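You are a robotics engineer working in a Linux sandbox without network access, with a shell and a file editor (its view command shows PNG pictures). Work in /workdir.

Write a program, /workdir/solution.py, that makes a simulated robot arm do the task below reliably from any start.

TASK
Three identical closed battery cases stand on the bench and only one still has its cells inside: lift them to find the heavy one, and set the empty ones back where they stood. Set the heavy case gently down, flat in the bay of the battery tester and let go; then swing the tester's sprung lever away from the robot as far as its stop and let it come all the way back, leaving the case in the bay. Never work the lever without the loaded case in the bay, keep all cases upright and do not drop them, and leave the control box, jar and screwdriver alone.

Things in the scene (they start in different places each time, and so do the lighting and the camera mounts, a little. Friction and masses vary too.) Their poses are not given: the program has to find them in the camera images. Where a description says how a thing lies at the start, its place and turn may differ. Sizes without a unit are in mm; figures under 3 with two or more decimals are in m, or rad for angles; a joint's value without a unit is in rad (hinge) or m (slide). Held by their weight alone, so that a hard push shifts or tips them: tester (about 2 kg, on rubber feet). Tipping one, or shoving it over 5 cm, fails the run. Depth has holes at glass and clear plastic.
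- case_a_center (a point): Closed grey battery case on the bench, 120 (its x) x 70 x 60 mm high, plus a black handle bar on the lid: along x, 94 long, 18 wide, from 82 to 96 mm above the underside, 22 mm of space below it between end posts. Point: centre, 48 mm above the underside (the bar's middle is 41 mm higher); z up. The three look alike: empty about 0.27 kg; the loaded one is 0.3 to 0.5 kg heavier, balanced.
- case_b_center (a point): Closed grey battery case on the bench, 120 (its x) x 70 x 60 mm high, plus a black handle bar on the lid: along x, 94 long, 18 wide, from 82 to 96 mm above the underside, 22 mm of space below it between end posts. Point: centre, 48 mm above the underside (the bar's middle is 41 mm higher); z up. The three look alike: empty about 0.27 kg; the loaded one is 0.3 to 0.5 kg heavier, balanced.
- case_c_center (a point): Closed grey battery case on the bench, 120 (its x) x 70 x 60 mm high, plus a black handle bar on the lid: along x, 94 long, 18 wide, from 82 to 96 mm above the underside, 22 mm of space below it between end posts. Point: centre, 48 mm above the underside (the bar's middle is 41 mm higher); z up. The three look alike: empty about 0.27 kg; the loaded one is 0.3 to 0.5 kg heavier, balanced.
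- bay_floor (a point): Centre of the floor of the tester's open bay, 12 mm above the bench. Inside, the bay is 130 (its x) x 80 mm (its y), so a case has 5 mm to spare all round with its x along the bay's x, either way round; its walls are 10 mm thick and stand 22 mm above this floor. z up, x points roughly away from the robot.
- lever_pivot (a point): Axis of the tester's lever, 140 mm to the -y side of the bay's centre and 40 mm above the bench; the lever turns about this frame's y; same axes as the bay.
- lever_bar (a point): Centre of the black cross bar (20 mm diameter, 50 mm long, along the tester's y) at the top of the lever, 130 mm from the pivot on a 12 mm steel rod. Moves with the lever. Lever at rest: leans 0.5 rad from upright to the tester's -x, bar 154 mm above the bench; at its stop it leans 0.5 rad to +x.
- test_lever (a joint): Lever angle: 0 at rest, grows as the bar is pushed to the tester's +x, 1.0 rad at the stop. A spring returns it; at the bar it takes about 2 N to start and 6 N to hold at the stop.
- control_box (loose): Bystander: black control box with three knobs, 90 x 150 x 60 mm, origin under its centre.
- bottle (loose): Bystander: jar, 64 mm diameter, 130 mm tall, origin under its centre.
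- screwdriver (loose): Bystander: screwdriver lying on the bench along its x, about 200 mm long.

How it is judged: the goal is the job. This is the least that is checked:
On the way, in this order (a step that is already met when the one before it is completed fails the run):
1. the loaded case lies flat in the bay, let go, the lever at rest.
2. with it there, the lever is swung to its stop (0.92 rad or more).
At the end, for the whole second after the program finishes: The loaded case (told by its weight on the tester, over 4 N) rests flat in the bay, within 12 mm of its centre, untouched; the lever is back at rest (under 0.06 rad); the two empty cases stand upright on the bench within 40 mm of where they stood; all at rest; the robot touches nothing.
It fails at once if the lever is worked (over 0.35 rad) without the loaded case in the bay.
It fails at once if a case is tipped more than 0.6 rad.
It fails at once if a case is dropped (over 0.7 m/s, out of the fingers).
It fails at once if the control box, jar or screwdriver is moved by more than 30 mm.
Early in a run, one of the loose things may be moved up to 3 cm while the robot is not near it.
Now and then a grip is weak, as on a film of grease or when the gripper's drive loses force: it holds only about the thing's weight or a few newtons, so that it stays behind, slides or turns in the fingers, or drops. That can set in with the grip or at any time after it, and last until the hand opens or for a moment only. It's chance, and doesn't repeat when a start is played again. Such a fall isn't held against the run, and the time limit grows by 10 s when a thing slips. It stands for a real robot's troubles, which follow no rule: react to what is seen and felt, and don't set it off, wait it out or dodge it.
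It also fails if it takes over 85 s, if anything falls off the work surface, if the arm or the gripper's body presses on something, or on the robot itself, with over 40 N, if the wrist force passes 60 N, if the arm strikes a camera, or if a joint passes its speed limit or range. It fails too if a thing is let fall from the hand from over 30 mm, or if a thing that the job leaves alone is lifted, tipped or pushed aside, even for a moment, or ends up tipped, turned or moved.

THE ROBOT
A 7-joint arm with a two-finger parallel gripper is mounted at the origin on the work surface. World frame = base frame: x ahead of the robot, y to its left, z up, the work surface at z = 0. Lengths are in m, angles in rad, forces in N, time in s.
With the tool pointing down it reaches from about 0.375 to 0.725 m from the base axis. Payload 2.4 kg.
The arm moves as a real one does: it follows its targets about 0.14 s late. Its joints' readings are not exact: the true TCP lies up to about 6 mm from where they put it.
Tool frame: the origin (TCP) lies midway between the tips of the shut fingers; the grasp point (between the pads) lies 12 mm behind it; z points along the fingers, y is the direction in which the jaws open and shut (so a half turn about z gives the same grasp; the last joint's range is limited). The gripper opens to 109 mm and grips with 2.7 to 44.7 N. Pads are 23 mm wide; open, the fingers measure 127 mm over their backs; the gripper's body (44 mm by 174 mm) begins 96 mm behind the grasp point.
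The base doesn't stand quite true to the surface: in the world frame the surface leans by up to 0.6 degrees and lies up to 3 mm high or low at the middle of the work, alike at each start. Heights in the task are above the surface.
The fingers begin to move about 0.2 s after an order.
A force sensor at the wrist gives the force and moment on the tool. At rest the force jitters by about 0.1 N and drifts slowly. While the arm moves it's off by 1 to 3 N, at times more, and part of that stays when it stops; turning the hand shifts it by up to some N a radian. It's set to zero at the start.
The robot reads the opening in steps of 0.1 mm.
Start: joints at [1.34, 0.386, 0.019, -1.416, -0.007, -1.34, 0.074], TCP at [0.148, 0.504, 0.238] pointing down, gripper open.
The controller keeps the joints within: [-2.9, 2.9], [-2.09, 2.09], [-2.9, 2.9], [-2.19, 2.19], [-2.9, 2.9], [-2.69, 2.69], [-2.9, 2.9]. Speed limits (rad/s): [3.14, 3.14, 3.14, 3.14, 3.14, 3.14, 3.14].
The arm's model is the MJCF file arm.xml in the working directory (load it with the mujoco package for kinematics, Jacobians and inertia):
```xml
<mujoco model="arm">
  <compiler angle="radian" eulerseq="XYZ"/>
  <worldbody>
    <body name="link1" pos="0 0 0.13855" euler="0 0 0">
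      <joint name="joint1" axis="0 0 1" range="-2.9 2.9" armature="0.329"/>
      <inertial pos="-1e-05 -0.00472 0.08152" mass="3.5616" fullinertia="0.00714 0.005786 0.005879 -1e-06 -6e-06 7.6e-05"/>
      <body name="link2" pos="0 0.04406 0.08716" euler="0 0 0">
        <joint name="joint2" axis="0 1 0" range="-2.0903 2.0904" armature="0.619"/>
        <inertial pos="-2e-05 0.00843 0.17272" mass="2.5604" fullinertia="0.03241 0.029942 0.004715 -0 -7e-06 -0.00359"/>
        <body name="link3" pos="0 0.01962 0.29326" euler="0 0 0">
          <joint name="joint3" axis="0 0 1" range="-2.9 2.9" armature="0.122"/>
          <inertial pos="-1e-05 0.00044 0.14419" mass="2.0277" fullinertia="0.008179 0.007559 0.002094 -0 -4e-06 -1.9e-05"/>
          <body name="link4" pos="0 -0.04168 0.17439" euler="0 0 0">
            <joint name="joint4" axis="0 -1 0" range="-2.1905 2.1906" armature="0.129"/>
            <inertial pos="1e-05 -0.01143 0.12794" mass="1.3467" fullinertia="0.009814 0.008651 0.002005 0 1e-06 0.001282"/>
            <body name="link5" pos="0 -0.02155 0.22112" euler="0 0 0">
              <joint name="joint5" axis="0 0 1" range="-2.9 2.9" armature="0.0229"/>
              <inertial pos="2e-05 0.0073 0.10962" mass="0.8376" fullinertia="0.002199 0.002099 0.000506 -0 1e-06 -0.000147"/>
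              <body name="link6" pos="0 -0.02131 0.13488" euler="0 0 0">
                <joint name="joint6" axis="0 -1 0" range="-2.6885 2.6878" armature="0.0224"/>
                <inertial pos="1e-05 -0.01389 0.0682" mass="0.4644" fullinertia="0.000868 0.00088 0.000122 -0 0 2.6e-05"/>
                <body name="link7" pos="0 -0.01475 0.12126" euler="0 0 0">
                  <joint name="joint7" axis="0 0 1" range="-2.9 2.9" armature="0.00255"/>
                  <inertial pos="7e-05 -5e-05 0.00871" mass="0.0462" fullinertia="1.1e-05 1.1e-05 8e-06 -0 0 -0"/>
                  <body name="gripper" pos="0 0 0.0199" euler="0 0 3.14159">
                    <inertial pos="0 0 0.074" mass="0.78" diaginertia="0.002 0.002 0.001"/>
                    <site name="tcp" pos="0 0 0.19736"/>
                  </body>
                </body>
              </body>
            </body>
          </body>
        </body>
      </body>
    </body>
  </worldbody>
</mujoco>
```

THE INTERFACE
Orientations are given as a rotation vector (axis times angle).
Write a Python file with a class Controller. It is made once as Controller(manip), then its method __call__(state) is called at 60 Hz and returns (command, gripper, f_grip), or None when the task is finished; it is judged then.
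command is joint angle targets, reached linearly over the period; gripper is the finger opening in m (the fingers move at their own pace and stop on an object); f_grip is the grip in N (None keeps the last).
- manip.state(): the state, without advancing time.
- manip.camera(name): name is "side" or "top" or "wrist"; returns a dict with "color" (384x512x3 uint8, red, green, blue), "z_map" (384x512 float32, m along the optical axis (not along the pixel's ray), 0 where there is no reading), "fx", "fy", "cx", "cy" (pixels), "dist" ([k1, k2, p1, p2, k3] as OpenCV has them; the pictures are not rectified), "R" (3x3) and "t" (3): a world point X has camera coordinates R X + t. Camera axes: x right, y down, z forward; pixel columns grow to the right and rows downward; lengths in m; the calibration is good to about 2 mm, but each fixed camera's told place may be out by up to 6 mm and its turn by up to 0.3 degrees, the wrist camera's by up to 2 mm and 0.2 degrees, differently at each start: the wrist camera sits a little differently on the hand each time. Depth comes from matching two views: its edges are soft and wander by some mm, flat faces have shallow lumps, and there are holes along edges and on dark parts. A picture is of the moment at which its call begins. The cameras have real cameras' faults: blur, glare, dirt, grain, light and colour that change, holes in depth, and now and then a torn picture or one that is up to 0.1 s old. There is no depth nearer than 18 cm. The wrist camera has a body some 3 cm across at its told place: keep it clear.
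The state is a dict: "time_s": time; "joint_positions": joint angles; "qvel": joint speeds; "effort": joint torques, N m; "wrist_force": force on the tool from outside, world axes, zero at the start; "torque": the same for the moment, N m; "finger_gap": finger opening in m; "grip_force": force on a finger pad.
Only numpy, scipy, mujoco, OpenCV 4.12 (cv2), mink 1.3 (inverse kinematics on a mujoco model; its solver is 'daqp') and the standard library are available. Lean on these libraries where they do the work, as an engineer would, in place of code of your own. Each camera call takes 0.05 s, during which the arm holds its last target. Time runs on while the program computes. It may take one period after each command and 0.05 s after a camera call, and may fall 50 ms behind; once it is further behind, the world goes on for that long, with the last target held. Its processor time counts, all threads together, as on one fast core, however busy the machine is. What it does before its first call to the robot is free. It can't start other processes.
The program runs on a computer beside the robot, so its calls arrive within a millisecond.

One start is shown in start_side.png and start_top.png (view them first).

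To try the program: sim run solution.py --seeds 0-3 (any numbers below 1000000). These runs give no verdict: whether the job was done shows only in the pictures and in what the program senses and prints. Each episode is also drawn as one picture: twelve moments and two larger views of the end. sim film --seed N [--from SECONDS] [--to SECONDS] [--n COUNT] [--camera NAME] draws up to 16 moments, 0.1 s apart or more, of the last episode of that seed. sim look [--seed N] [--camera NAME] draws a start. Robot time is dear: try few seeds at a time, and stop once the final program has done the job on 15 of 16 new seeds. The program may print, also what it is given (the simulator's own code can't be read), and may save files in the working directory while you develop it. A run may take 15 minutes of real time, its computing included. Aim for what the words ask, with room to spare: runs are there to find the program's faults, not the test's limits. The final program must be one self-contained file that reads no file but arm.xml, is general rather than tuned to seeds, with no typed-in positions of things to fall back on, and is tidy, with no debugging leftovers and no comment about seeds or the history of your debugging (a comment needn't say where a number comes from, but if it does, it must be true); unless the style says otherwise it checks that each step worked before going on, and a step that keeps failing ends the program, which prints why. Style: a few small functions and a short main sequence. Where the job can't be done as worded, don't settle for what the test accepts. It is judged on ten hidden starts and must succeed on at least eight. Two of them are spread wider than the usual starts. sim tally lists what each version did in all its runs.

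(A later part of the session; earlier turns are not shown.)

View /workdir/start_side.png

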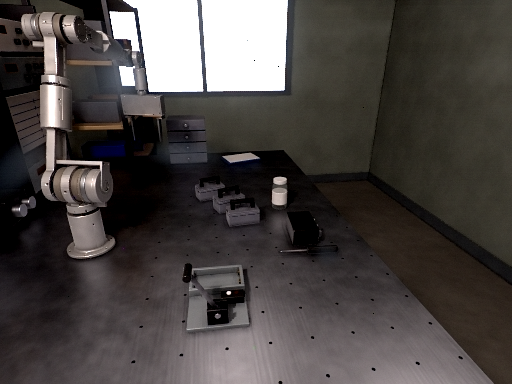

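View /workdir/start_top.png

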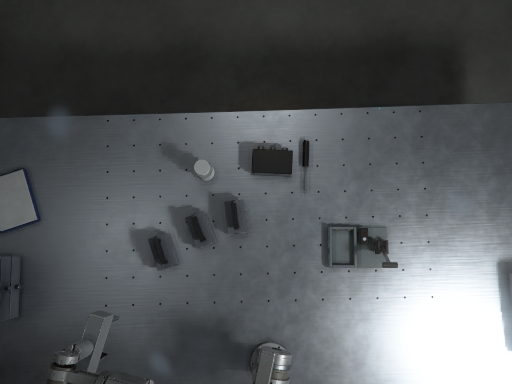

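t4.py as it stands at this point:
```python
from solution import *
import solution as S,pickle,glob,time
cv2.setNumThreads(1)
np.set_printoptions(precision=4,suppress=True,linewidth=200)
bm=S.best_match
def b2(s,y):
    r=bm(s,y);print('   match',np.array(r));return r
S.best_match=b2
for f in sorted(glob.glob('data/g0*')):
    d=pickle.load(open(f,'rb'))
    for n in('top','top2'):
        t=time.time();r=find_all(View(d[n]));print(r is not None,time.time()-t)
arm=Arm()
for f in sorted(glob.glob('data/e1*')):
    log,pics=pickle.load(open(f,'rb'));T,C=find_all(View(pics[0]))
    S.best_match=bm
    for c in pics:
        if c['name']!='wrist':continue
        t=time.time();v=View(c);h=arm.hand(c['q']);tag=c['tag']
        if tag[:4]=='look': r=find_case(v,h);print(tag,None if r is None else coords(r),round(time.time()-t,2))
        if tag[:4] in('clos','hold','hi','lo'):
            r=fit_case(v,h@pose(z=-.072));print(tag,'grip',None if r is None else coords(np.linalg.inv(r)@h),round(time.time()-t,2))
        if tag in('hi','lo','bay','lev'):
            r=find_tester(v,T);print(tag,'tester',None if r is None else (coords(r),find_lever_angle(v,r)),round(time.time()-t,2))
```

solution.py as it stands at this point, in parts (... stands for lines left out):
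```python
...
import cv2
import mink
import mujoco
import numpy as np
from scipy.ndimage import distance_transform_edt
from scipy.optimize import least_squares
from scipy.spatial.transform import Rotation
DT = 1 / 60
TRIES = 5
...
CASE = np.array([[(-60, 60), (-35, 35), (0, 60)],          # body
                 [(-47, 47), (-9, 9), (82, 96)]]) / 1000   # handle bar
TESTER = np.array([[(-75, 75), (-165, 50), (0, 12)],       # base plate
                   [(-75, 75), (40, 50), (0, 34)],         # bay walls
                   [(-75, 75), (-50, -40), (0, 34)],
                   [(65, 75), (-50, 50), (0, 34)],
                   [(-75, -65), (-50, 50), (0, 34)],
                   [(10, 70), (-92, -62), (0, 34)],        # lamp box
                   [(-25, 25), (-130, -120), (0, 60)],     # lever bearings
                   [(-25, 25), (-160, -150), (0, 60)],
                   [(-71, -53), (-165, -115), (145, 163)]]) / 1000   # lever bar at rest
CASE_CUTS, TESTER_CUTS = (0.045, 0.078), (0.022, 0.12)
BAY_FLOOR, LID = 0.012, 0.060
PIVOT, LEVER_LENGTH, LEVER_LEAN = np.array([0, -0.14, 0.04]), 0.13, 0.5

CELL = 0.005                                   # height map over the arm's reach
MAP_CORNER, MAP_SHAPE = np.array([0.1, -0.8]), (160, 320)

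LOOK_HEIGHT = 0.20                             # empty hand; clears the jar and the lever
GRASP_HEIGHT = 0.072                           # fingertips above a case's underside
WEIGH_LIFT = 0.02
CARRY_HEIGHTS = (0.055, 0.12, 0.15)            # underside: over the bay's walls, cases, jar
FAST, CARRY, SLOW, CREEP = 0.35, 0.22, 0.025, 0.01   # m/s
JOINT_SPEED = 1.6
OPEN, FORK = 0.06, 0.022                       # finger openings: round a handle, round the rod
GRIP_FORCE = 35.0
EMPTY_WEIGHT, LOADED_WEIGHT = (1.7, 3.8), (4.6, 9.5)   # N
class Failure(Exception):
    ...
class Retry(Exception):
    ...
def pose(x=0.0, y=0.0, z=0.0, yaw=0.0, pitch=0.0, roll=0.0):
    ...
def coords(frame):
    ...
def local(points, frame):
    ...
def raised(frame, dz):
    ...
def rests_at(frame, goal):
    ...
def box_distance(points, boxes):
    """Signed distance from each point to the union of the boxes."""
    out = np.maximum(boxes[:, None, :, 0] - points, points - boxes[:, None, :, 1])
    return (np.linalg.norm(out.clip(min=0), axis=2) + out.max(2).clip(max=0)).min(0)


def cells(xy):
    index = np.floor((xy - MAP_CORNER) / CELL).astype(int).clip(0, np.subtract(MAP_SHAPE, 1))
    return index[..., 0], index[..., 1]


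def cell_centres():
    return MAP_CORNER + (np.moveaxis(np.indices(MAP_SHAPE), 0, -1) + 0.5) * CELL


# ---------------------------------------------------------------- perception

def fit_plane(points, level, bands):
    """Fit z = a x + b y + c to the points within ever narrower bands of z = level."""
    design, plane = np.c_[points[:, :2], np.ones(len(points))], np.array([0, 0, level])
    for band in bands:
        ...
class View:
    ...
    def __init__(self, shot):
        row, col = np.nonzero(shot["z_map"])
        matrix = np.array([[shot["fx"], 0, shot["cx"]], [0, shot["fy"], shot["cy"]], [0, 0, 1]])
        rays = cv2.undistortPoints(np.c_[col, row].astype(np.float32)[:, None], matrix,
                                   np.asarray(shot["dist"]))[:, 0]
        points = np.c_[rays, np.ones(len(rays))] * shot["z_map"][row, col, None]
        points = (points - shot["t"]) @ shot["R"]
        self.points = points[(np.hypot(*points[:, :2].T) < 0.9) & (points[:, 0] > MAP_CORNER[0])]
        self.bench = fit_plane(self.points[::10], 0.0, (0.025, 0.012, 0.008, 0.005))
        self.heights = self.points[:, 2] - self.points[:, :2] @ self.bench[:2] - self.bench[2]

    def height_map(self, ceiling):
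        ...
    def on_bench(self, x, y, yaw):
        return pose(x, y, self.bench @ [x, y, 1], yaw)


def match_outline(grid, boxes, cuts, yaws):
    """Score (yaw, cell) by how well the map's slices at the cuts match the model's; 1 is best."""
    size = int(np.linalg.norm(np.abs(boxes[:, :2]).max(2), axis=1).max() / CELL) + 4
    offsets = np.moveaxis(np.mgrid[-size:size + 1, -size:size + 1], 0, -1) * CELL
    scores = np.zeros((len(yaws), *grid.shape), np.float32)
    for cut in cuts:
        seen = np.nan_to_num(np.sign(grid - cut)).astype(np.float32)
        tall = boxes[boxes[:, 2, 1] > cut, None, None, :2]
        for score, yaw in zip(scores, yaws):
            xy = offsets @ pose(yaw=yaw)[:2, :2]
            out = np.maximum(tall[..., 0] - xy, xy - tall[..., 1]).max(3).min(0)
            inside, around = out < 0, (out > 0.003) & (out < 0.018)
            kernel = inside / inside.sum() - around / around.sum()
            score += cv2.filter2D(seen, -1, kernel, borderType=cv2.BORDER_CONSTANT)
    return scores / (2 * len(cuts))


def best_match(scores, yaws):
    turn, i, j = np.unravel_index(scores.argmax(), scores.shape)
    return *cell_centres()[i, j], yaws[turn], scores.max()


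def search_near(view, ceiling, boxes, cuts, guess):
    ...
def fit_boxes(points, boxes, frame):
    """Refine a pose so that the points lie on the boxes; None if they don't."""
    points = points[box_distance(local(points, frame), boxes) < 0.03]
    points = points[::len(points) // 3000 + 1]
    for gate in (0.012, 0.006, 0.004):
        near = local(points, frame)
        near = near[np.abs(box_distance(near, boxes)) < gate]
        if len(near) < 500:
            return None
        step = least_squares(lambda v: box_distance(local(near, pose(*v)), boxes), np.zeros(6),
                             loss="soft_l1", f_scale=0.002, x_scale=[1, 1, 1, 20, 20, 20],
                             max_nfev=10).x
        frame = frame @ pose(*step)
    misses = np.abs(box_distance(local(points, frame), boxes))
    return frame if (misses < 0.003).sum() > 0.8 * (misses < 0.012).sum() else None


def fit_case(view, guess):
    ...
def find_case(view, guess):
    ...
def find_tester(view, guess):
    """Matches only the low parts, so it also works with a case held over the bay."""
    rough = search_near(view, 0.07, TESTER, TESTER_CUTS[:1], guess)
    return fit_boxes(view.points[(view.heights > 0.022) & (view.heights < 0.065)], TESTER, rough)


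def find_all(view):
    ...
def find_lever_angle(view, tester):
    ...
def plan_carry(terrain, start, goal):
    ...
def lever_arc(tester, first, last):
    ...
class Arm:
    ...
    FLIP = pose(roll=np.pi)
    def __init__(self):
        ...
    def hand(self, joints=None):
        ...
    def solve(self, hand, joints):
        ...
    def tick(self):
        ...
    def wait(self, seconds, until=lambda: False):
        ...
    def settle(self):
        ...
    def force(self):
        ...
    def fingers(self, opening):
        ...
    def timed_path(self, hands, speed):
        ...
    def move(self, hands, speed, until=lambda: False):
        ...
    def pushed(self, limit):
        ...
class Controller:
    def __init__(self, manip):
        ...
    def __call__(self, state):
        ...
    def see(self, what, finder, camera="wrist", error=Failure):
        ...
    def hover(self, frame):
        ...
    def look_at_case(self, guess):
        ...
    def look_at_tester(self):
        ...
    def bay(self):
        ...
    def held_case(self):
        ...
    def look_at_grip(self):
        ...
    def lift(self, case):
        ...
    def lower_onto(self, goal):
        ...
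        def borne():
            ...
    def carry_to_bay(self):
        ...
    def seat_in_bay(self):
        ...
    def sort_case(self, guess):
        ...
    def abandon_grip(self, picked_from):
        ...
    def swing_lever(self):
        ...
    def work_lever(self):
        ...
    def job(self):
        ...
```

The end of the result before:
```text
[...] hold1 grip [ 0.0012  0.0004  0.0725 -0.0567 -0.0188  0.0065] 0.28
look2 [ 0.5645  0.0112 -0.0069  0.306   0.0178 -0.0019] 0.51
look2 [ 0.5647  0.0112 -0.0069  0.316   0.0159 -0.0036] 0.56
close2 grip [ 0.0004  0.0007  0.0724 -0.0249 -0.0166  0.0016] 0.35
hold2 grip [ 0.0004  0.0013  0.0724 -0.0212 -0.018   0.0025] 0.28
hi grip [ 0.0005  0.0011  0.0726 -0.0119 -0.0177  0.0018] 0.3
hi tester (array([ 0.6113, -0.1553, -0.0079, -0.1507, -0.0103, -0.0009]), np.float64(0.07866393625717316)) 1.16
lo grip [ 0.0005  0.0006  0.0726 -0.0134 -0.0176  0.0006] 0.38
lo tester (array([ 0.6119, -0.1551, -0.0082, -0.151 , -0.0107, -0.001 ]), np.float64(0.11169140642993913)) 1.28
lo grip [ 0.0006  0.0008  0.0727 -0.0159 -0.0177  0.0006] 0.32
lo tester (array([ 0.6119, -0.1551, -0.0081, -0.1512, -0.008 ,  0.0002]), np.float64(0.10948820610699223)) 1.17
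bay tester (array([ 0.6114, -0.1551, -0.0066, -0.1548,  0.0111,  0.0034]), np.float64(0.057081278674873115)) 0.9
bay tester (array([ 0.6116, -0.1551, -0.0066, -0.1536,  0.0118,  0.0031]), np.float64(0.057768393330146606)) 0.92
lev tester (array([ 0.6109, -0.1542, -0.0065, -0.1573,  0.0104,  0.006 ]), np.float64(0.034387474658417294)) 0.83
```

```bash
cd /workdir; python - <<'E'
s=open('solution.py').read()
def rep(a,b):
    global s
    assert s.count(a)==1,a
    s=s.replace(a,b)
rep('''    out = np.maximum(boxes[:, None, :, 0] - points, points - boxes[:, None, :, 1])
    return (np.linalg.norm(out.clip(min=0), axis=2) + out.max(2).clip(max=0)).min(0)''',
'''    xyz = np.ascontiguousarray(points.T)
    out = np.maximum(boxes[..., :1] - xyz, xyz - boxes[..., 1:])
    return (np.sqrt((np.maximum(out, 0) ** 2).sum(1)) + np.minimum(out.max(1), 0)).min(0)''')
rep('''def cell_centres():
    return MAP_CORNER + (np.moveaxis(np.indices(MAP_SHAPE), 0, -1) + 0.5) * CELL


''','')
rep('''(160, 320)
''','''(160, 320)
CELL_XY = MAP_CORNER + (np.moveaxis(np.indices(MAP_SHAPE), 0, -1) + 0.5) * CELL
''')
s=s.replace('cell_centres()','CELL_XY')
rep('(0.025, 0.012, 0.008, 0.005))','(0.025, 0.012, 0.008, 0.006, 0.004, 0.004))')
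rep('''        return pose(x, y, self.bench @ [x, y, 1], yaw)''','''        a, b, c = self.bench
        return pose(x, y, a * x + b * y + c, pitch=-a, roll=b) @ pose(yaw=yaw)''')
rep('''    return fit_boxes(view.points[(view.heights > 0.022) & (view.heights < 0.065)], TESTER, rough)''',
'''    exact = fit_boxes(view.points[(view.heights > 0.022) & (view.heights < 0.065)], TESTER, rough)
    return None if exact is None else view.on_bench(*coords(exact)[[0, 1, 3]])''')
rep('''        tall = boxes[boxes[:, 2, 1] > cut, None, None, :2]
        for score, yaw in zip(scores, yaws):
            xy = offsets @ pose(yaw=yaw)[:2, :2]
            out = np.maximum(tall[..., 0] - xy, xy - tall[..., 1]).max(3).min(0)
            inside, around = out < 0, (out > 0.003) & (out < 0.018)
            kernel = inside / inside.sum() - around / around.sum()
            score += cv2.filter2D(seen, -1, kernel, borderType=cv2.BORDER_CONSTANT)''',
'''        out = box_distance(offsets + (0, 0, cut), boxes).reshape(2 * size + 1, -1)
        inside, around = out < 0, (out > 0.003) & (out < 0.018)
        kernel = (inside / inside.sum() - around / around.sum()).astype(np.float32)
        for score, yaw in zip(scores, yaws):
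            turn = cv2.getRotationMatrix2D((size, size), np.degrees(yaw), 1)
            score += cv2.filter2D(seen, -1, cv2.warpAffine(kernel, turn, kernel.shape),
                                  borderType=cv2.BORDER_CONSTANT)''')
rep('''np.moveaxis(np.mgrid[-size:size + 1, -size:size + 1], 0, -1) * CELL''','''np.mgrid[-size:size + 1, -size:size + 1, :1].reshape(3, -1).T * CELL''')
rep('''    points = points[box_distance(local(points, frame), boxes) < 0.03]
    points = points[::len(points) // 3000 + 1]''','''    points = points[::3]
    points = points[box_distance(local(points, frame), boxes) < 0.03]
    points = points[::len(points) // 3000 + 1]''')
rep("len(near) < 500","len(near) < 300")
rep("CASE_CUTS, TESTER_CUTS = (0.045, 0.078), (0.022, 0.12)","CASE_CUTS, TESTER_CUTS = (0.045, 0.078), (0.022, 0.12)")
# outlines are those of everything that stands taller than the cut
rep('''        out = box_distance(offsets + (0, 0, cut), boxes).reshape(2 * size + 1, -1)
''','''        tall = boxes[boxes[:, 2, 1] > cut, :2]
        out = box_distance(offsets, tall).reshape(2 * size + 1, -1)
''')
rep("-size:size + 1, :1].reshape(3, -1)","-size:size + 1].reshape(2, -1)")
open('solution.py','w').write(s)
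E
python t4.py
cat > mkdev.py <<'E'
import sys
extra=open(sys.argv[1]).read() if len(sys.argv)>1 else ''
open('dev.py','w').write(open('solution.py').read()+'''
import pickle,time,builtins
_Base=Controller
class _Proxy:
    def __init__(s,m,c): s.m,s.c=m,c
    def camera(s,n):
        r=s.m.camera(n);s.c.pics.append(dict(r,name=n,tag=s.c.tag(),q=s.c.arm.state['joint_positions'],time=s.c.arm.state['time_s']));return r
class Controller(_Base):
    def __init__(s,m):
        super().__init__(_Proxy(m,s));s.log=[];s.pics=[];s.out=[]
        global print
        def print(*a):
            s.out.append((s.arm.state['time_s'],a));builtins.print(f"{s.arm.state['time_s']:.1f}",*a)
    def tag(s):
        g=s.steps;n=[]
        while g is not None and g.gi_frame is not None:
            n.append(f'{g.gi_code.co_name}:{g.gi_frame.f_lineno}');g=g.gi_yieldfrom
        return n
    def __call__(s,st):
        r=super().__call__(st)
        if r is None or st['time_s']>84 and not hasattr(s,'dumped'):
            s.dumped=1;f=f'/workdir/data/r_{time.time_ns()}.pkl';pickle.dump((s.log,s.pics,s.out),open(f,'wb'));builtins.print(f)
        if r is not None: s.log.append(dict(st,cmd=r[0],tag=s.tag(),tester=s.tester))
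        return r
    def look_at_case(s,g):
        c=yield from super().look_at_case(g)
        b=coords(np.linalg.inv(s.bay())@c)
        if np.hypot(*b[:2])<.08: print('  in bay frame mm/mrad',(b*1e3).round(1))
        return c
'''+extra)
E
python mkdev.py; sim run dev.py --seeds 1-2
```

```text
   match [ 0.5375 -0.0925 -0.12    0.706 ]
   match [0.5575 0.0725 2.3562 0.9132]
   match [0.4175 0.1475 1.309  0.9045]
   match [0.6125 0.2275 2.2253 0.8975]
True 0.7263691425323486
   match [ 0.5375 -0.0925 -0.12    0.6748]
   match [0.4175 0.1475 1.309  0.8859]
   match [0.5575 0.0725 2.3562 0.8779]
   match [0.6125 0.2275 2.2253 0.8633]
True 0.8401451110839844
   match [ 0.4725 -0.2875  0.06    0.7095]
   match [0.5275 0.1675 1.9635 0.9096]
   match [0.3775 0.2025 2.2253 0.909 ]
   match [0.4075 0.4125 2.4871 0.8787]
True 0.7605352401733398
   match [ 0.4725 -0.2875  0.06    0.6857]
   match [0.5325 0.1625 1.9635 0.8928]
   match [0.4025 0.4125 2.4871 0.8607]
   match [0.3775 0.2025 2.2253 0.8401]
True 0.7845301628112793
   match [ 0.5775 -0.1875  0.18    0.7124]
   match [0.4125 0.0725 1.9635 0.9212]
   match [0.5725 0.1425 1.8326 0.9058]
   match [0.7025 0.1425 1.8326 0.8772]
True 0.7685754299163818
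   match [ 0.5775 -0.1875  0.18    0.6807]
   match [0.5675 0.1425 1.8326 0.9162]
   match [0.4125 0.0725 1.9635 0.9062]
   match [0.7025 0.1425 1.8326 0.8942]
True 0.8049414157867432
   match [ 0.6075 -0.1675 -0.12    0.5696]
   match [0.5775 0.0125 0.2618 0.9179]
   match [0.5275 0.1525 0.2618 0.8528]
   match [0.4175 0.2475 0.6545 0.8246]
True 0.7814574241638184
   match [ 0.6075 -0.1675 -0.12    0.7167]
   match [0.5775 0.0125 0.2618 0.8945]
   match [0.5275 0.1525 0.2618 0.8779]
   match [0.4175 0.2475 0.6545 0.8407]
True 0.7598874568939209
   match [ 0.4725 -0.2875  0.06    0.7095]
   match [0.5275 0.1675 1.9635 0.9096]
   match [0.3775 0.2025 2.2253 0.909 ]
   match [0.4075 0.4125 2.4871 0.8787]
look0 [ 0.4004  0.4173 -0.0068 -0.6455  0.0028 -0.0164] 0.39
look0 [ 0.4004  0.4173 -0.0067 -0.65    0.0022 -0.0171] 0.42
close0 grip [ 0.0012  0.0007  0.0725 -0.0013 -0.0028  0.0195] 0.2
hold0 grip [ 0.001   0.0008  0.0725  0.014  -0.0032  0.0171] 0.16
look1 [ 0.3717  0.2093 -0.005  -0.9221  0.0005 -0.0154] 0.35
look1 [ 0.3714  0.2091 -0.0049 -0.9241  0.0007 -0.0182] 0.34
close1 grip [ 0.001   0.0003  0.0727  0.0026 -0.0015  0.017 ] 0.19
hold1 grip [ 0.001   0.0008  0.0727  0.0106 -0.0013  0.016 ] 0.18
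look2 [ 0.5247  0.1729 -0.0061 -1.1975 -0.0015 -0.0175] 0.43
look2 [ 0.5244  0.1727 -0.0062 -1.186  -0.0008 -0.0169] 0.41
close2 grip [0.0011 0.0004 0.0725 0.0032 0.0001 0.018 ] 0.15
hold2 grip [0.0012 0.001  0.0726 0.0084 0.0018 0.0145] 0.16
hi grip [ 0.0014  0.0004  0.0727  0.0063 -0.0008  0.0132] 0.19
hi tester (array([ 0.4892, -0.2852, -0.0042,  0.0435,  0.0152,  0.0039]), np.float64(0.0398859886588952)) 0.45
lo grip [0.0015 0.0007 0.0727 0.0082 0.0007 0.0133] 0.17
lo tester (array([ 0.4896, -0.2852, -0.0044,  0.0376,  0.0155,  0.0039]), np.float64(0.07194904864762841)) 0.41
lo grip [0.0017 0.0005 0.0728 0.0025 0.0001 0.0126] 0.18
lo tester (array([ 0.4891, -0.2853, -0.0044,  0.0421,  0.0153,  0.0039]), np.float64(0.07072785359634892)) 0.46
bay tester (array([ 0.4894, -0.285 , -0.0042,  0.0392,  0.0155,  0.0039]), np.float64(0.03466776186137732)) 0.4
bay tester (array([ 0.4894, -0.2851, -0.0042,  0.0381,  0.0153,  0.0039]), np.float64(0.03698083515610073)) 0.42
lev tester (array([ 0.4886, -0.2841, -0.0034,  0.0444,  0.0136,  0.0062]), np.float64(0.030178970924382542)) 0.32
look0 [ 0.4069  0.2442 -0.0068  0.597   0.0169 -0.0054] 0.37
look0 [ 0.4068  0.2442 -0.0068  0.5996  0.0176 -0.0026] 0.38
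close0 grip [ 0.0005  0.0008  0.0725 -0.0072 -0.0185  0.0042] 0.2
hold0 grip [ 0.0003  0.0008  0.0925  0.0001 -0.0156  0.0039] 0.17
look1 [ 0.5134  0.1473 -0.0072  0.2419  0.0174 -0.0053] 0.4
look1 [ 0.5136  0.147  -0.0072  0.2502  0.0172 -0.0067] 0.44
close1 grip [ 0.001   0.0003  0.0724 -0.0646 -0.0172  0.0068] 0.14
hold1 grip [ 0.0013  0.0008  0.0725 -0.0605 -0.0191  0.0048] 0.22
look2 [ 0.5645  0.0114 -0.0069  0.3069  0.017  -0.0018] 0.39
look2 [ 0.5646  0.0112 -0.007   0.3063  0.0163 -0.0044] 0.37
close2 grip [ 0.0004  0.0009  0.0723 -0.019  -0.0168  0.0005] 0.18
hold2 grip [ 0.0004  0.0008  0.0724 -0.0251 -0.0183  0.0025] 0.2
hi grip [ 0.0006  0.0009  0.0727 -0.0101 -0.0165  0.002 ] 0.19
hi tester (array([ 0.6114, -0.1553, -0.0068, -0.1508,  0.0152, -0.005 ]), np.float64(0.04188747538860621)) 0.48
lo grip [ 0.0006  0.0011  0.0726 -0.0015 -0.0169  0.001 ] 0.18
lo tester (array([ 0.6119, -0.1552, -0.007 , -0.1505,  0.0152, -0.005 ]), np.float64(0.07753951775630635)) 0.48
lo grip [ 0.0006  0.0002  0.0727 -0.0147 -0.0169  0.002 ] 0.23
lo tester (array([ 0.612 , -0.1551, -0.007 , -0.153 ,  0.0151, -0.005 ]), np.float64(0.08060736549660946)) 0.57
bay tester (array([ 0.6114, -0.1552, -0.0068, -0.1556,  0.0152, -0.005 ]), np.float64(0.05141636173306524)) 0.42
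bay tester (array([ 0.6116, -0.1551, -0.0068, -0.154 ,  0.0151, -0.0049]), np.float64(0.05285407128876657)) 0.37
lev tester (array([ 0.6109, -0.1542, -0.0067, -0.1579,  0.0146, -0.0026]), np.float64(0.02888674074548625)) 0.33
seed 1: ran (48.94 s, 0.19 s of it while the program computed)
  peaks (forces smoothed over 0.04 s; joint_speed as a share of its limit): {'wrist_N': 9.32, 'joint_speed': 0.52}
  printed:
    9.1 The case weighs 2.8 N: empty
    18.4 Trying again: the grip is weak
    19.2 While setting it down: the case slipped out of the fingers
    25.2 The case weighs 6.1 N: loaded
    34.7   in bay frame mm/mrad [ -0.8   0.8   0.1 -12.4  -0.3  -0.5]
    42.4 The lever went to 1.01 rad; stop felt
    47.5   in bay frame mm/mrad [-1.   0.9  0.  -3.1 -1.1 -2. ]
    47.5 Done
    /workdir/data/r_1799217877723977695.pkl
seed 2: ran (59.61 s, 0.24 s of it while the program computed)
  peaks (forces smoothed over 0.04 s; joint_speed as a share of its limit): {'wrist_N': 9.94, 'joint_speed': 0.28}
  printed:
    8.1 Trying again: the grip is weak
    16.1 The case weighs 2.7 N: empty
    25.3 The case weighs 3.1 N: empty
    34.4 The case weighs 6.4 N: loaded
    45.1   in bay frame mm/mrad [-1.1  0.3  0.  -4.3 -0.3 -1.6]
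    52.9 The lever went to 1.01 rad; stop felt
    58.2   in bay frame mm/mrad [-0.6  0.4  0.   6.9  0.1  0.6]
    58.2 Done
    /workdir/data/r_1799217887373885100.pkl
seed 1 drawn, picture: /workdir/pics/film_8_1.png
seed 2 drawn, picture: /workdir/pics/film_8_2.png
2 run
```

View /workdir/pics/film_8_1.png

```bash
cd /workdir; cat > tl.py <<'E'
from solution import *
import pickle,sys,itertools
np.set_printoptions(precision=1,suppress=True,linewidth=220)
log,pics,out=pickle.load(open(sys.argv[1],'rb'));arm=Arm()
if len(sys.argv)==2:
  for tag,g in itertools.groupby(log,lambda s:[t for t in s['tag'] if t.split(':')[0] not in('move','tick','wait','settle','force','fingers')][-2:]):
    g=list(g);F=np.array([s['wrist_force'] for s in g]);e=g[-1]
    print(f"{g[0]['time_s']:5.1f}-{e['time_s']:5.1f}",' '.join(tag).ljust(42),F[-1],'Fz',F[:,2].min().round(1),F[:,2].max().round(1),'xyz',arm.hand(e['joint_positions'])[:3,3]*1e3,round(e['finger_gap']*1e3,1),round(e['grip_force']))
else:
  for s in [s for s in log if float(sys.argv[2])<s['time_s']<float(sys.argv[3])][::int(sys.argv[4])]:
    T=s['tester'];print(f"{s['time_s']:.2f}",s['wrist_force']@T[:3,:3],local(arm.hand(s['joint_positions'])[:3,3],T)*1e3,local(arm.hand(s['cmd'])[:3,3],T)*1e3,round(s['finger_gap']*1e3,1),round(s['grip_force']))
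E
f=data/r_1799217877723977695.pkl; python tl.py $f; python tl.py $f 37.5 45 6; python tl.py $f 31 33.5 4
```

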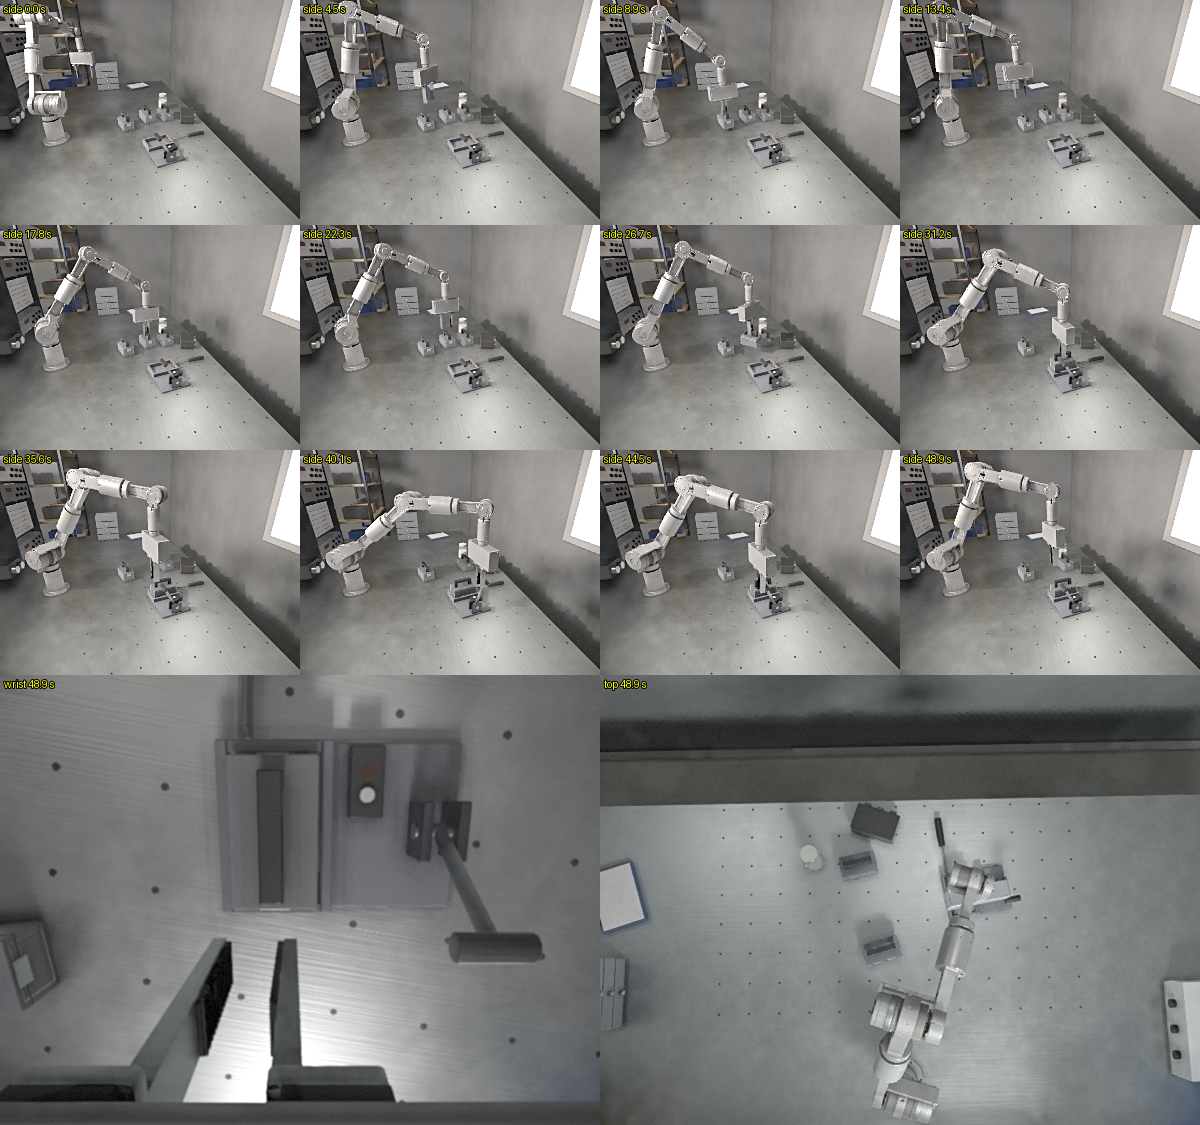

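```text
Traceback (most recent call last):
  File "/workdir/tl.py", line 4, in <module>
    log,pics,out=pickle.load(open(sys.argv[1],'rb'));arm=Arm()
                 ~~~~~~~~~~~^^^^^^^^^^^^^^^^^^^^^^^^
ModuleNotFoundError: No module named 'program'
Traceback (most recent call last):
  File "/workdir/tl.py", line 4, in <module>
    log,pics,out=pickle.load(open(sys.argv[1],'rb'));arm=Arm()
                 ~~~~~~~~~~~^^^^^^^^^^^^^^^^^^^^^^^^
ModuleNotFoundError: No module named 'program'
Traceback (most recent call last):
  File "/workdir/tl.py", line 4, in <module>
    log,pics,out=pickle.load(open(sys.argv[1],'rb'));arm=Arm()
                 ~~~~~~~~~~~^^^^^^^^^^^^^^^^^^^^^^^^
ModuleNotFoundError: No module named 'program'
```

```bash
cd /workdir; sed -i 's/^import pickle,sys,itertools/import pickle,sys,itertools;sys.modules["program"]=sys.modules["solution"]/' tl.py; sed -i "s/s.out.append((s.arm.state\['time_s'\],a));//" mkdev.py
f=data/r_1799217877723977695.pkl; python tl.py $f; python tl.py $f 37.5 45 6; python tl.py $f 31 33.5 4
```

```text
  0.0-  3.3 job:552 hover:405                          [-2.3  0.5 -0. ] Fz -1.5 1.8 xyz [ 531.7 -195.5  200.5] 60.1 0
  3.3-  5.4 look_at_case:408 hover:405                 [-2.2  1.7  0.1] Fz -1.7 1.2 xyz [395.4 115.2 199.8] 60.1 0
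  5.4-  6.4 sort_case:488 lift:430                     [-2.6  2.  -0. ] Fz -0.7 0.8 xyz [418.9  58.  106.4] 60.1 0
  6.4-  7.3 sort_case:488 lift:431                     [-2.4  1.7  0. ] Fz -0.5 0.9 xyz [417.5  58.1  65.7] 60.1 0
  7.3-  7.5 sort_case:488 lift:433                     [-2.5  1.5  0.3] Fz -0.0 0.3 xyz [417.5  58.1  65.5] 60.1 0
  7.5-  8.0 sort_case:488 lift:434                     [-2.3  1.5  0.3] Fz -0.0 0.4 xyz [417.5  58.3  65.5] 19.9 0
  8.1-  8.8 sort_case:488 lift:436                     [-2.2  2.  -2.6] Fz -3.1 0.6 xyz [417.4  58.4  85. ] 17.8 35
  8.8-  9.0 sort_case:488 lift:437                     [-2.3  1.8 -2.7] Fz -2.8 -2.5 xyz [417.4  58.4  85.3] 17.8 35
  9.1-  9.3 sort_case:494 lower_onto:448               [-2.4  1.8 -2.7] Fz -2.7 -2.5 xyz [417.4  58.3  85.4] 17.8 35
  9.4- 10.2 sort_case:494 lower_onto:453               [-2.   1.7 -2.4] Fz -2.9 -1.8 xyz [417.3  58.6  69.6] 17.8 35
 10.3- 11.0 sort_case:494 lower_onto:454               [-2.5  1.8  4.3] Fz -2.7 4.6 xyz [416.6  58.2  65.4] 17.8 35
 11.1- 11.6 job:555 sort_case:500                      [-2.   1.8  0.1] Fz -0.4 4.5 xyz [416.9  58.2  65.2] 55.1 0
 11.6- 12.7 look_at_case:408 hover:403                 [-2.1  2.1  0.4] Fz -1.5 1.4 xyz [416.   58.2 198.9] 60.1 0
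 12.7- 14.8 look_at_case:408 hover:405                 [-2.4  1.7 -0.3] Fz -0.9 1.4 xyz [560.1 184.7 200.3] 60.1 0
 14.8- 15.8 sort_case:488 lift:430                     [-2.1  2.1  0. ] Fz -0.8 1.1 xyz [574.5 132.5 104.1] 60.1 0
 15.8- 16.7 sort_case:488 lift:431                     [-2.3  1.9  0.1] Fz -0.6 0.6 xyz [573.7 132.3  63.7] 60.1 0
 16.7- 16.9 sort_case:488 lift:433                     [-2.3  1.9  0.2] Fz 0.1 0.4 xyz [573.8 132.3  63.5] 60.1 0
 16.9- 17.5 sort_case:488 lift:434                     [-2.1  1.9  0.4] Fz 0.1 0.5 xyz [573.7 132.3  63.4] 19.9 0
 17.5- 18.2 sort_case:488 lift:436                     [-2.1  1.6 -5.2] Fz -5.9 1.9 xyz [573.2 132.6  82.4] 17.6 35
 18.2- 18.4 sort_case:488 lift:437                     [-2.3  1.8 -5. ] Fz -5.4 -5.0 xyz [573.3 132.6  83.2] 17.5 35
 18.4- 18.7 abandon_grip:512 lower_onto:448            [-2.3  1.8 -5.4] Fz -5.5 -4.8 xyz [573.3 132.5  83.3] 17.5 35
 18.7- 19.1 abandon_grip:512 lower_onto:453            [-2.4  1.4 -5.5] Fz -5.5 -5.1 xyz [573.7 132.2  86.7] 16.5 35
 19.1- 19.2 abandon_grip:512 lower_onto:454            [-3.4  1.2 10.4] Fz -5.4 10.4 xyz [574.  131.8  88.4] 12.2 4
 19.2- 19.9 job:555 sort_case:500                      [-2.2  1.7 -0. ] Fz -1.8 4.1 xyz [573.2 132.1  87.5] 55.0 0
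 19.9- 20.8 look_at_case:408 hover:403                 [-2.2  1.7  0.1] Fz -1.4 1.1 xyz [572.2 132.8 198.5] 60.1 0
 20.9- 21.6 look_at_case:408 hover:405                 [-2.3  1.8  0.2] Fz -0.7 0.3 xyz [563.4 177.  200.8] 60.1 0
 21.6- 22.6 sort_case:488 lift:430                     [-2.1  2.1  0.5] Fz -0.8 1.4 xyz [575.  131.6 104.2] 60.1 0
 22.6- 23.4 sort_case:488 lift:431                     [-2.1  1.8 -0.1] Fz -0.4 0.9 xyz [573.8 132.8  63.8] 60.1 0
 23.5- 23.7 sort_case:488 lift:433                     [-2.   2.   0.1] Fz 0.1 0.4 xyz [573.9 132.8  63.5] 60.1 0
 23.7- 24.2 sort_case:488 lift:434                     [-2.   2.   0.3] Fz 0.0 0.4 xyz [573.8 132.9  63.4] 19.9 0
 24.2- 24.9 sort_case:488 lift:436                     [-2.   1.8 -5.9] Fz -7.1 2.8 xyz [573.1 133.3  82.3] 17.8 35
 25.0- 25.2 sort_case:488 lift:437                     [-1.8  1.7 -5.9] Fz -6.1 -5.8 xyz [573.6 133.2  83.1] 17.8 35
 25.2- 28.7 sort_case:492 carry_to_bay:467             [-1.3  0.  -6. ] Fz -7.5 -4.9 xyz [ 596.2 -204.7  118.7] 17.8 35
 28.7- 29.4 sort_case:493 seat_in_bay:475              [-1.4  0.1 -5.7] Fz -6.1 -5.7 xyz [ 597.1 -205.9  119.2] 17.8 35
 29.4- 29.7 seat_in_bay:476 lower_onto:448             [-1.3 -0.  -5.9] Fz -6.0 -5.6 xyz [ 597.3 -205.9  119.2] 17.8 35
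 29.7- 31.5 seat_in_bay:476 lower_onto:453             [-1.7 -0.2 -5.8] Fz -6.1 -5.2 xyz [ 597.6 -206.    80.4] 17.8 35
 31.5- 32.3 seat_in_bay:476 lower_onto:454             [-3.   0.5  1.5] Fz -5.9 1.8 xyz [ 597.8 -206.2   76.7] 17.8 35
 32.3- 32.9 job:555 sort_case:500                      [-1.4  0.1  0.5] Fz 0.1 1.3 xyz [ 597.9 -206.5   76.8] 55.1 0
 32.9- 33.9 look_at_case:408 hover:403                 [-1.6  0.1  0. ] Fz -1.4 1.4 xyz [ 597.3 -205.6  198.8] 60.1 0
 33.9- 34.7 look_at_case:408 hover:405                 [-1.4 -0.   0.3] Fz -0.5 0.7 xyz [ 553.4 -213.2  200.3] 60.1 0
 34.7- 35.9 work_lever:540 swing_lever:521             [-1.5  0.2  0.4] Fz -0.5 1.1 xyz [ 527.  -361.5  192.4] 22.0 0
 35.9- 37.1 work_lever:540 swing_lever:522             [-1.3 -0.4  0.5] Fz -0.3 1.0 xyz [ 527.1 -361.4  122.5] 22.0 0
 37.1- 39.6 work_lever:540 swing_lever:524             [-5.1 -3.1  3.4] Fz -1.4 5.6 xyz [ 648.1 -338.1  138.5] 22.0 2
 39.6- 39.9 work_lever:540 swing_lever:525             [-5.5 -3.1  2.7] Fz 2.7 3.3 xyz [ 648.2 -338.   138.5] 22.0 2
 39.9- 42.4 work_lever:540 swing_lever:527             [-7.4 -1.   7. ] Fz 2.2 7.4 xyz [ 666.4 -333.9  130. ] 22.0 3
 42.4- 44.2 work_lever:540 swing_lever:533             [-3.9  0.8 -1.4] Fz -4.6 7.1 xyz [ 556.8 -352.7  136.7] 22.0 1
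 44.3- 45.4 work_lever:540 swing_lever:534             [-1.2  0.   0.5] Fz -1.8 0.9 xyz [ 527.5 -361.3  122.3] 22.0 0
 45.4- 46.4 work_lever:540 swing_lever:535             [-1.4 -0.2  0.2] Fz -0.9 1.1 xyz [ 526.7 -361.8  221.8] 22.0 0
 46.4- 47.5 look_at_case:408 hover:405                 [-1.4 -0.2  0.3] Fz -0.6 1.3 xyz [ 552.9 -213.3  200.2] 22.0 0
37.51 [-1.1  0.1  0.5] [ -91.4 -139.8  134.8] [ -82.9 -140.   139.6] 22.0 0
37.61 [-1.2  0.5  0.3] [ -86. -140.  138.] [ -77.6 -140.   142.3] 22.0 0
37.71 [-4.2  0.6 -1. ] [ -82.1 -140.   140.4] [ -72.1 -140.   144.7] 22.0 1
37.81 [-5.5  2.2  1.6] [ -77.5 -140.2  143.1] [ -66.5 -140.   146.9] 22.0 2
37.91 [-6.3  3.3  3.8] [ -71.7 -140.3  146.2] [ -60.8 -140.   148.9] 22.0 3
38.01 [-7.   3.4  4.4] [ -66.2 -140.4  148.8] [ -55.1 -140.   150.5] 22.0 3
38.11 [-7.1  3.3  4.5] [ -60.5 -140.8  150.9] [ -49.3 -140.   152. ] 22.0 3
38.21 [-6.4  2.7  4.5] [ -54.8 -141.3  152.6] [ -43.4 -140.   153.1] 22.0 3
38.31 [-6.6  2.   4.9] [ -48.9 -141.7  154.1] [ -37.4 -140.   154. ] 22.0 3
38.41 [-6.3  2.1  5. ] [ -42.9 -142.   155.2] [ -31.5 -140.   154.6] 22.0 2
38.51 [-6.2  1.5  4.8] [ -36.9 -142.3  156. ] [ -25.5 -140.   154.9] 22.0 2
38.61 [-5.9  0.9  4.7] [ -30.5 -142.6  156.3] [ -19.5 -140.   154.9] 22.0 2
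38.71 [-6.2  0.9  5. ] [ -24.7 -142.8  156.1] [ -13.5 -140.   154.7] 22.0 2
38.81 [-5.6 -0.1  5.1] [ -18.6 -142.9  155.7] [  -7.5 -140.   154.2] 22.0 2
38.91 [-6.  -0.9  4.4] [ -11.9 -142.7  155.1] [  -1.6 -140.   153.4] 22.0 2
39.01 [-6.1 -1.1  4.4] [  -5.6 -142.3  154.2] [   4.3 -140.   152.4] 22.0 2
39.11 [-5.7 -1.4  4.2] [   0.6 -141.8  153. ] [  10.2 -140.   151.1] 22.0 2
39.21 [-6.  -1.6  4. ] [   6.8 -141.3  151.7] [  16.  -140.   149.5] 22.0 2
39.31 [-6.2 -1.7  4.1] [  12.9 -140.9  150.2] [  21.2 -140.   147.7] 22.0 2
39.41 [-5.9 -1.9  3.8] [  18.5 -140.4  148.4] [  23.1 -140.   147.1] 22.0 2
39.51 [-5.5 -2.2  3.6] [  21.9 -140.   147.1] [  23.1 -140.   147.1] 22.0 2
39.61 [-5.6 -2.1  3.3] [  22.7 -140.   146.9] [  23.1 -140.   147.1] 22.0 2
39.71 [-5.8 -2.2  3. ] [  22.8 -140.   146.9] [  23.1 -140.   147.1] 22.0 2
39.81 [-5.8 -2.   2.8] [  22.9 -140.   146.9] [  23.1 -140.   147.1] 22.0 2
39.91 [-5.8 -2.2  2.5] [  22.9 -140.   146.9] [  23.1 -140.   147.1] 22.0 2
40.01 [-6.2 -2.2  2.2] [  23.  -140.   146.9] [  23.9 -140.   146.8] 22.0 2
40.11 [-6.3 -2.3  2.4] [  23.5 -140.   146.7] [  24.8 -140.   146.5] 22.0 2
40.21 [-6.2 -2.   2.8] [  24.4 -140.   146.5] [  25.7 -140.   146.1] 22.0 2
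40.31 [-6.  -2.2  2.8] [  25.3 -140.   146.2] [  26.7 -140.   145.7] 22.0 2
40.41 [-6.  -2.3  3. ] [  26.3 -140.   145.9] [  27.6 -140.   145.4] 22.0 2
40.51 [-5.9 -2.1  2.9] [  27.3 -140.   145.6] [  28.5 -140.   145. ] 22.0 2
40.61 [-5.9 -2.4  3.2] [  28.2 -140.   145.3] [  29.4 -140.   144.6] 22.0 2
40.71 [-5.9 -2.3  3.3] [  29.2 -140.1  145. ] [  30.4 -140.   144.2] 22.0 2
40.81 [-5.8 -2.4  3.6] [  30.2 -140.1  144.6] [  31.3 -140.   143.8] 22.0 2
40.91 [-5.5 -2.4  4.2] [  31.2 -140.1  144.3] [  32.2 -140.   143.4] 22.0 2
41.01 [-5.3 -2.   3.7] [  32.  -139.8  143.7] [  33.1 -140.   143. ] 22.0 2
41.11 [-5.6 -2.2  4. ] [  33.  -139.8  143.3] [  34.  -140.   142.6] 22.0 2
41.21 [-5.5 -2.4  4.1] [  33.9 -139.8  142.9] [  34.9 -140.   142.1] 22.0 2
41.31 [-5.2 -1.8  4.2] [  34.7 -139.5  142.3] [  35.8 -140.   141.7] 22.0 2
41.41 [-5.7 -1.7  4.4] [  35.7 -139.6  141.9] [  36.7 -140.   141.2] 22.0 2
41.51 [-5.6 -1.5  4.4] [  36.6 -139.6  141.5] [  37.6 -140.   140.8] 22.0 2
41.61 [-5.6 -1.3  4.5] [  37.5 -139.5  141. ] [  38.5 -140.   140.3] 22.0 2
41.71 [-5.6 -1.   4.4] [  38.4 -139.4  140.6] [  39.4 -140.   139.9] 22.0 2
41.81 [-5.7 -1.   4.8] [  39.3 -139.4  140.1] [  40.3 -140.   139.4] 22.0 2
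41.91 [-5.8 -0.9  4.7] [  40.2 -139.4  139.6] [  41.1 -140.   138.9] 22.0 2
42.01 [-5.4 -0.7  4.7] [  41.1 -139.4  139.1] [  42.  -140.   138.4] 22.0 2
42.11 [-6.5  0.1  5.8] [  41.5 -139.4  138.7] [  42.9 -140.   137.9] 22.0 2
42.21 [-7.7  0.6  7.3] [  41.7 -139.4  138.6] [  41.9 -139.5  138.5] 22.0 3
42.31 [-7.4  0.4  6.9] [  41.6 -139.4  138.7] [  41.6 -139.4  138.7] 22.0 3
42.41 [-7.5  0.6  6.9] [  41.6 -139.4  138.6] [  41.6 -139.8  138.7] 22.0 3
42.51 [-7.   0.5  6.8] [  41.6 -139.4  138.6] [  38.4 -140.   140.4] 22.0 3
42.61 [-5.2 -2.1  3.6] [  41.1 -138.9  137. ] [  31.6 -140.   143.7] 22.0 2
42.71 [-5.6 -1.4  2.3] [  35.7 -138.3  138.9] [  24.2 -140.   146.7] 22.0 2
42.81 [-5.8 -0.9 -0.5] [  27.7 -138.3  141.9] [  16.6 -140.   149.3] 22.0 2
42.91 [-6.2 -1.  -1.9] [  20.  -138.2  144.1] [   8.9 -140.   151.4] 22.0 2
43.01 [-6.2 -1.5 -3.2] [  12.3 -138.1  145.8] [   1.1 -140.   153. ] 22.0 2
43.11 [-6.4 -1.2 -4.7] [   4.5 -138.   147.1] [  -6.8 -140.   154.1] 22.0 2
43.21 [-5.5 -1.2 -3.7] [  -2.6 -137.5  148.4] [ -14.8 -140.   154.8] 22.0 2
43.31 [-5.1 -1.3 -3.2] [  -9.3 -136.7  149.5] [ -22.8 -140.   155. ] 22.0 2
43.41 [-4.9 -0.9 -2.8] [ -16.9 -136.3  150.1] [ -30.8 -140.   154.7] 22.0 2
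43.51 [-4.5 -0.1 -2.4] [ -24.5 -136.   150.2] [ -38.8 -140.   153.8] 22.0 2
43.61 [-4.1 -0.4 -2.4] [ -32.1 -135.7  149.7] [ -46.6 -140.   152.5] 22.0 1
43.71 [-4.  -0.3 -2. ] [ -39.7 -135.6  148.9] [ -54.5 -140.   150.8] 22.0 1
43.81 [-3.1 -0.5 -1.9] [ -47.2 -135.5  147.5] [ -62.1 -140.   148.5] 22.0 1
43.91 [-3.6 -0.6 -1.7] [ -54.5 -135.3  145.6] [ -69.1 -140.   145.9] 22.0 1
44.01 [-3.6 -0.2 -1.6] [ -61.4 -135.1  143.7] [ -72.1 -140.   144.7] 22.0 1
44.11 [-3.6  1.  -1.5] [ -66.7 -135.5  143.1] [ -72.1 -140.   144.7] 22.0 1
44.21 [-3.6  1.5 -1.5] [ -69.2 -136.7  143.5] [ -72.1 -140.   144.7] 22.0 1
44.31 [-3.4  1.7 -1.8] [ -70.3 -137.7  143.9] [ -72.8 -140.   144.4] 22.0 1
44.41 [-3.3  1.6 -1.5] [ -71.3 -138.4  144. ] [ -75.9 -140.   143.1] 22.0 1
44.51 [-2.9  1.7 -1.3] [ -73.8 -139.1  143.3] [ -79.5 -140.   141.4] 22.0 1
44.61 [-3.   1.1 -1.4] [ -77.4 -139.7  142. ] [ -83.  -140.   139.5] 22.0 1
44.71 [-3.2  0.9 -1.8] [ -81.2 -140.1  140.4] [ -86.5 -140.   137.6] 22.0 1
44.81 [-0.8 -0.1  0.3] [ -83.5 -141.2  139. ] [ -90.  -140.   135.5] 22.0 0
44.91 [-1.2 -0.1  0.4] [ -86.9 -140.9  137.4] [ -93.3 -140.   133.4] 22.0 0
31.01 [-1.3 -0.  -5.8] [-1.1 -0.9 98.5] [-0.9 -1.  94.8] 17.8 35
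31.07 [-1.1  0.1 -5.8] [-1.1 -0.9 96.8] [-0.9 -1.  93.1] 17.8 35
31.14 [-1.5  0.1 -5.9] [-1.  -0.9 95.1] [-0.8 -1.  91.5] 17.8 35
31.21 [-1.3  0.4 -5.7] [-0.9 -1.  93.5] [-0.8 -1.  89.8] 17.8 35
31.27 [-1.2 -0.2 -5.3] [-0.9 -1.  91.8] [-0.8 -1.  88.3] 17.8 35
31.34 [-1.6  0.  -5.7] [-0.8 -1.  90.1] [-0.8 -1.  87.8] 17.8 35
31.41 [-1.2 -0.2 -5.7] [-0.9 -0.9 88.8] [-0.8 -1.  87.8] 17.8 35
31.48 [-1.3  0.1 -5.7] [-0.9 -0.9 88.1] [-0.8 -1.  87.8] 17.8 35
31.54 [-1.2  0.  -5.7] [-0.8 -1.  87.9] [-0.8 -1.  87.6] 17.8 35
31.61 [-1.5 -0.1 -5.5] [-0.7 -1.  87.8] [-0.8 -1.  87.1] 17.8 35
31.68 [-1.4  0.1 -5.7] [-0.8 -1.1 87.6] [-0.7 -1.  86.4] 17.8 35
31.74 [-1.5 -0.1 -5.5] [-0.8 -1.1 87.2] [-0.7 -1.  85.7] 17.8 35
31.81 [-1.6  0.1 -5.8] [-0.8 -1.1 86.5] [-0.7 -1.  85.1] 17.8 35
31.88 [-1.6  0.3 -5.6] [-0.8 -1.1 85.9] [-0.7 -1.  84.4] 17.8 35
31.94 [-1.5  0.3 -5.8] [-0.8 -1.1 85.2] [-0.7 -1.  83.7] 17.8 35
32.01 [-1.5  0.2 -5.7] [-0.7 -1.1 84.5] [-0.7 -1.  83.1] 17.8 35
32.08 [-2.1  0.9 -1.8] [-0.7 -1.1 84.4] [-0.7 -1.1 82.4] 17.8 35
32.14 [-2.7  1.5  1.1] [-0.7 -1.2 84.3] [-0.7 -1.1 83.6] 17.8 35
32.21 [-3.1  1.3  1.6] [-0.6 -1.2 84.4] [-0.7 -1.1 84.4] 17.8 35
32.27 [-2.6  1.1  1.4] [-0.6 -1.3 84.3] [-0.7 -1.1 84.4] 17.8 35
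32.34 [-2.6  1.2  1.3] [-0.6 -1.2 84.3] [-0.7 -1.1 84.4] 17.8 35
32.46 [-2.3  1.   1.1] [-0.6 -1.2 84.3] [-0.7 -1.1 84.4] 17.8 35
32.52 [-1.9  0.8  1.1] [-0.6 -1.2 84.3] [-0.7 -1.1 84.4] 17.8 35
32.59 [-2.   0.7  0.7] [-0.6 -1.2 84.4] [-0.7 -1.1 84.4] 17.8 35
32.66 [-1.2  0.3  0.3] [-0.1 -1.6 84.3] [-0.7 -1.1 84.4] 22.7 0
32.73 [-1.6 -0.2  0.5] [-0.  -1.9 84.3] [-0.7 -1.1 84.4] 31.4 0
32.79 [-1.6  0.5  0.3] [-0.2 -1.6 84.3] [-0.7 -1.1 84.4] 40.9 0
32.86 [-1.6 -0.   0.4] [-0.5 -1.6 84.3] [-0.7 -1.1 84.4] 50.6 0
32.92 [-1.3  0.2  0.5] [-0.6 -1.4 84.3] [-0.8 -1.1 85. ] 57.5 0
32.99 [-1.6  0.3  0.5] [-0.8 -1.5 84.4] [-0.8 -1.1 88.6] 59.4 0
33.06 [-1.6  0.1  0.1] [-1.3 -1.1 84.4] [-0.9 -1.1 95.4] 59.8 0
33.12 [-1.8  0.3 -0.9] [-2.1 -0.7 86.3] [ -1.1  -1.1 105.4] 59.9 0
33.19 [-1.4  0.1 -0.6] [-2.3 -0.6 92.5] [ -1.3  -1.  118.6] 59.9 0
33.26 [-0.7 -0.1  0.5] [ -2.   -0.7 102.6] [ -1.5  -1.  135.1] 60.1 0
33.33 [-1.4 -0.3  0.4] [ -1.5  -0.6 115.7] [ -1.9  -0.9 154.3] 60.1 0
33.39 [-1.5  0.2 -1.4] [ -1.3  -0.4 131.5] [ -2.2  -0.9 171.6] 60.1 0
33.46 [-0.9  0.4  0.3] [ -1.5  -0.4 149.1] [ -2.4  -0.8 185.5] 60.1 0
```

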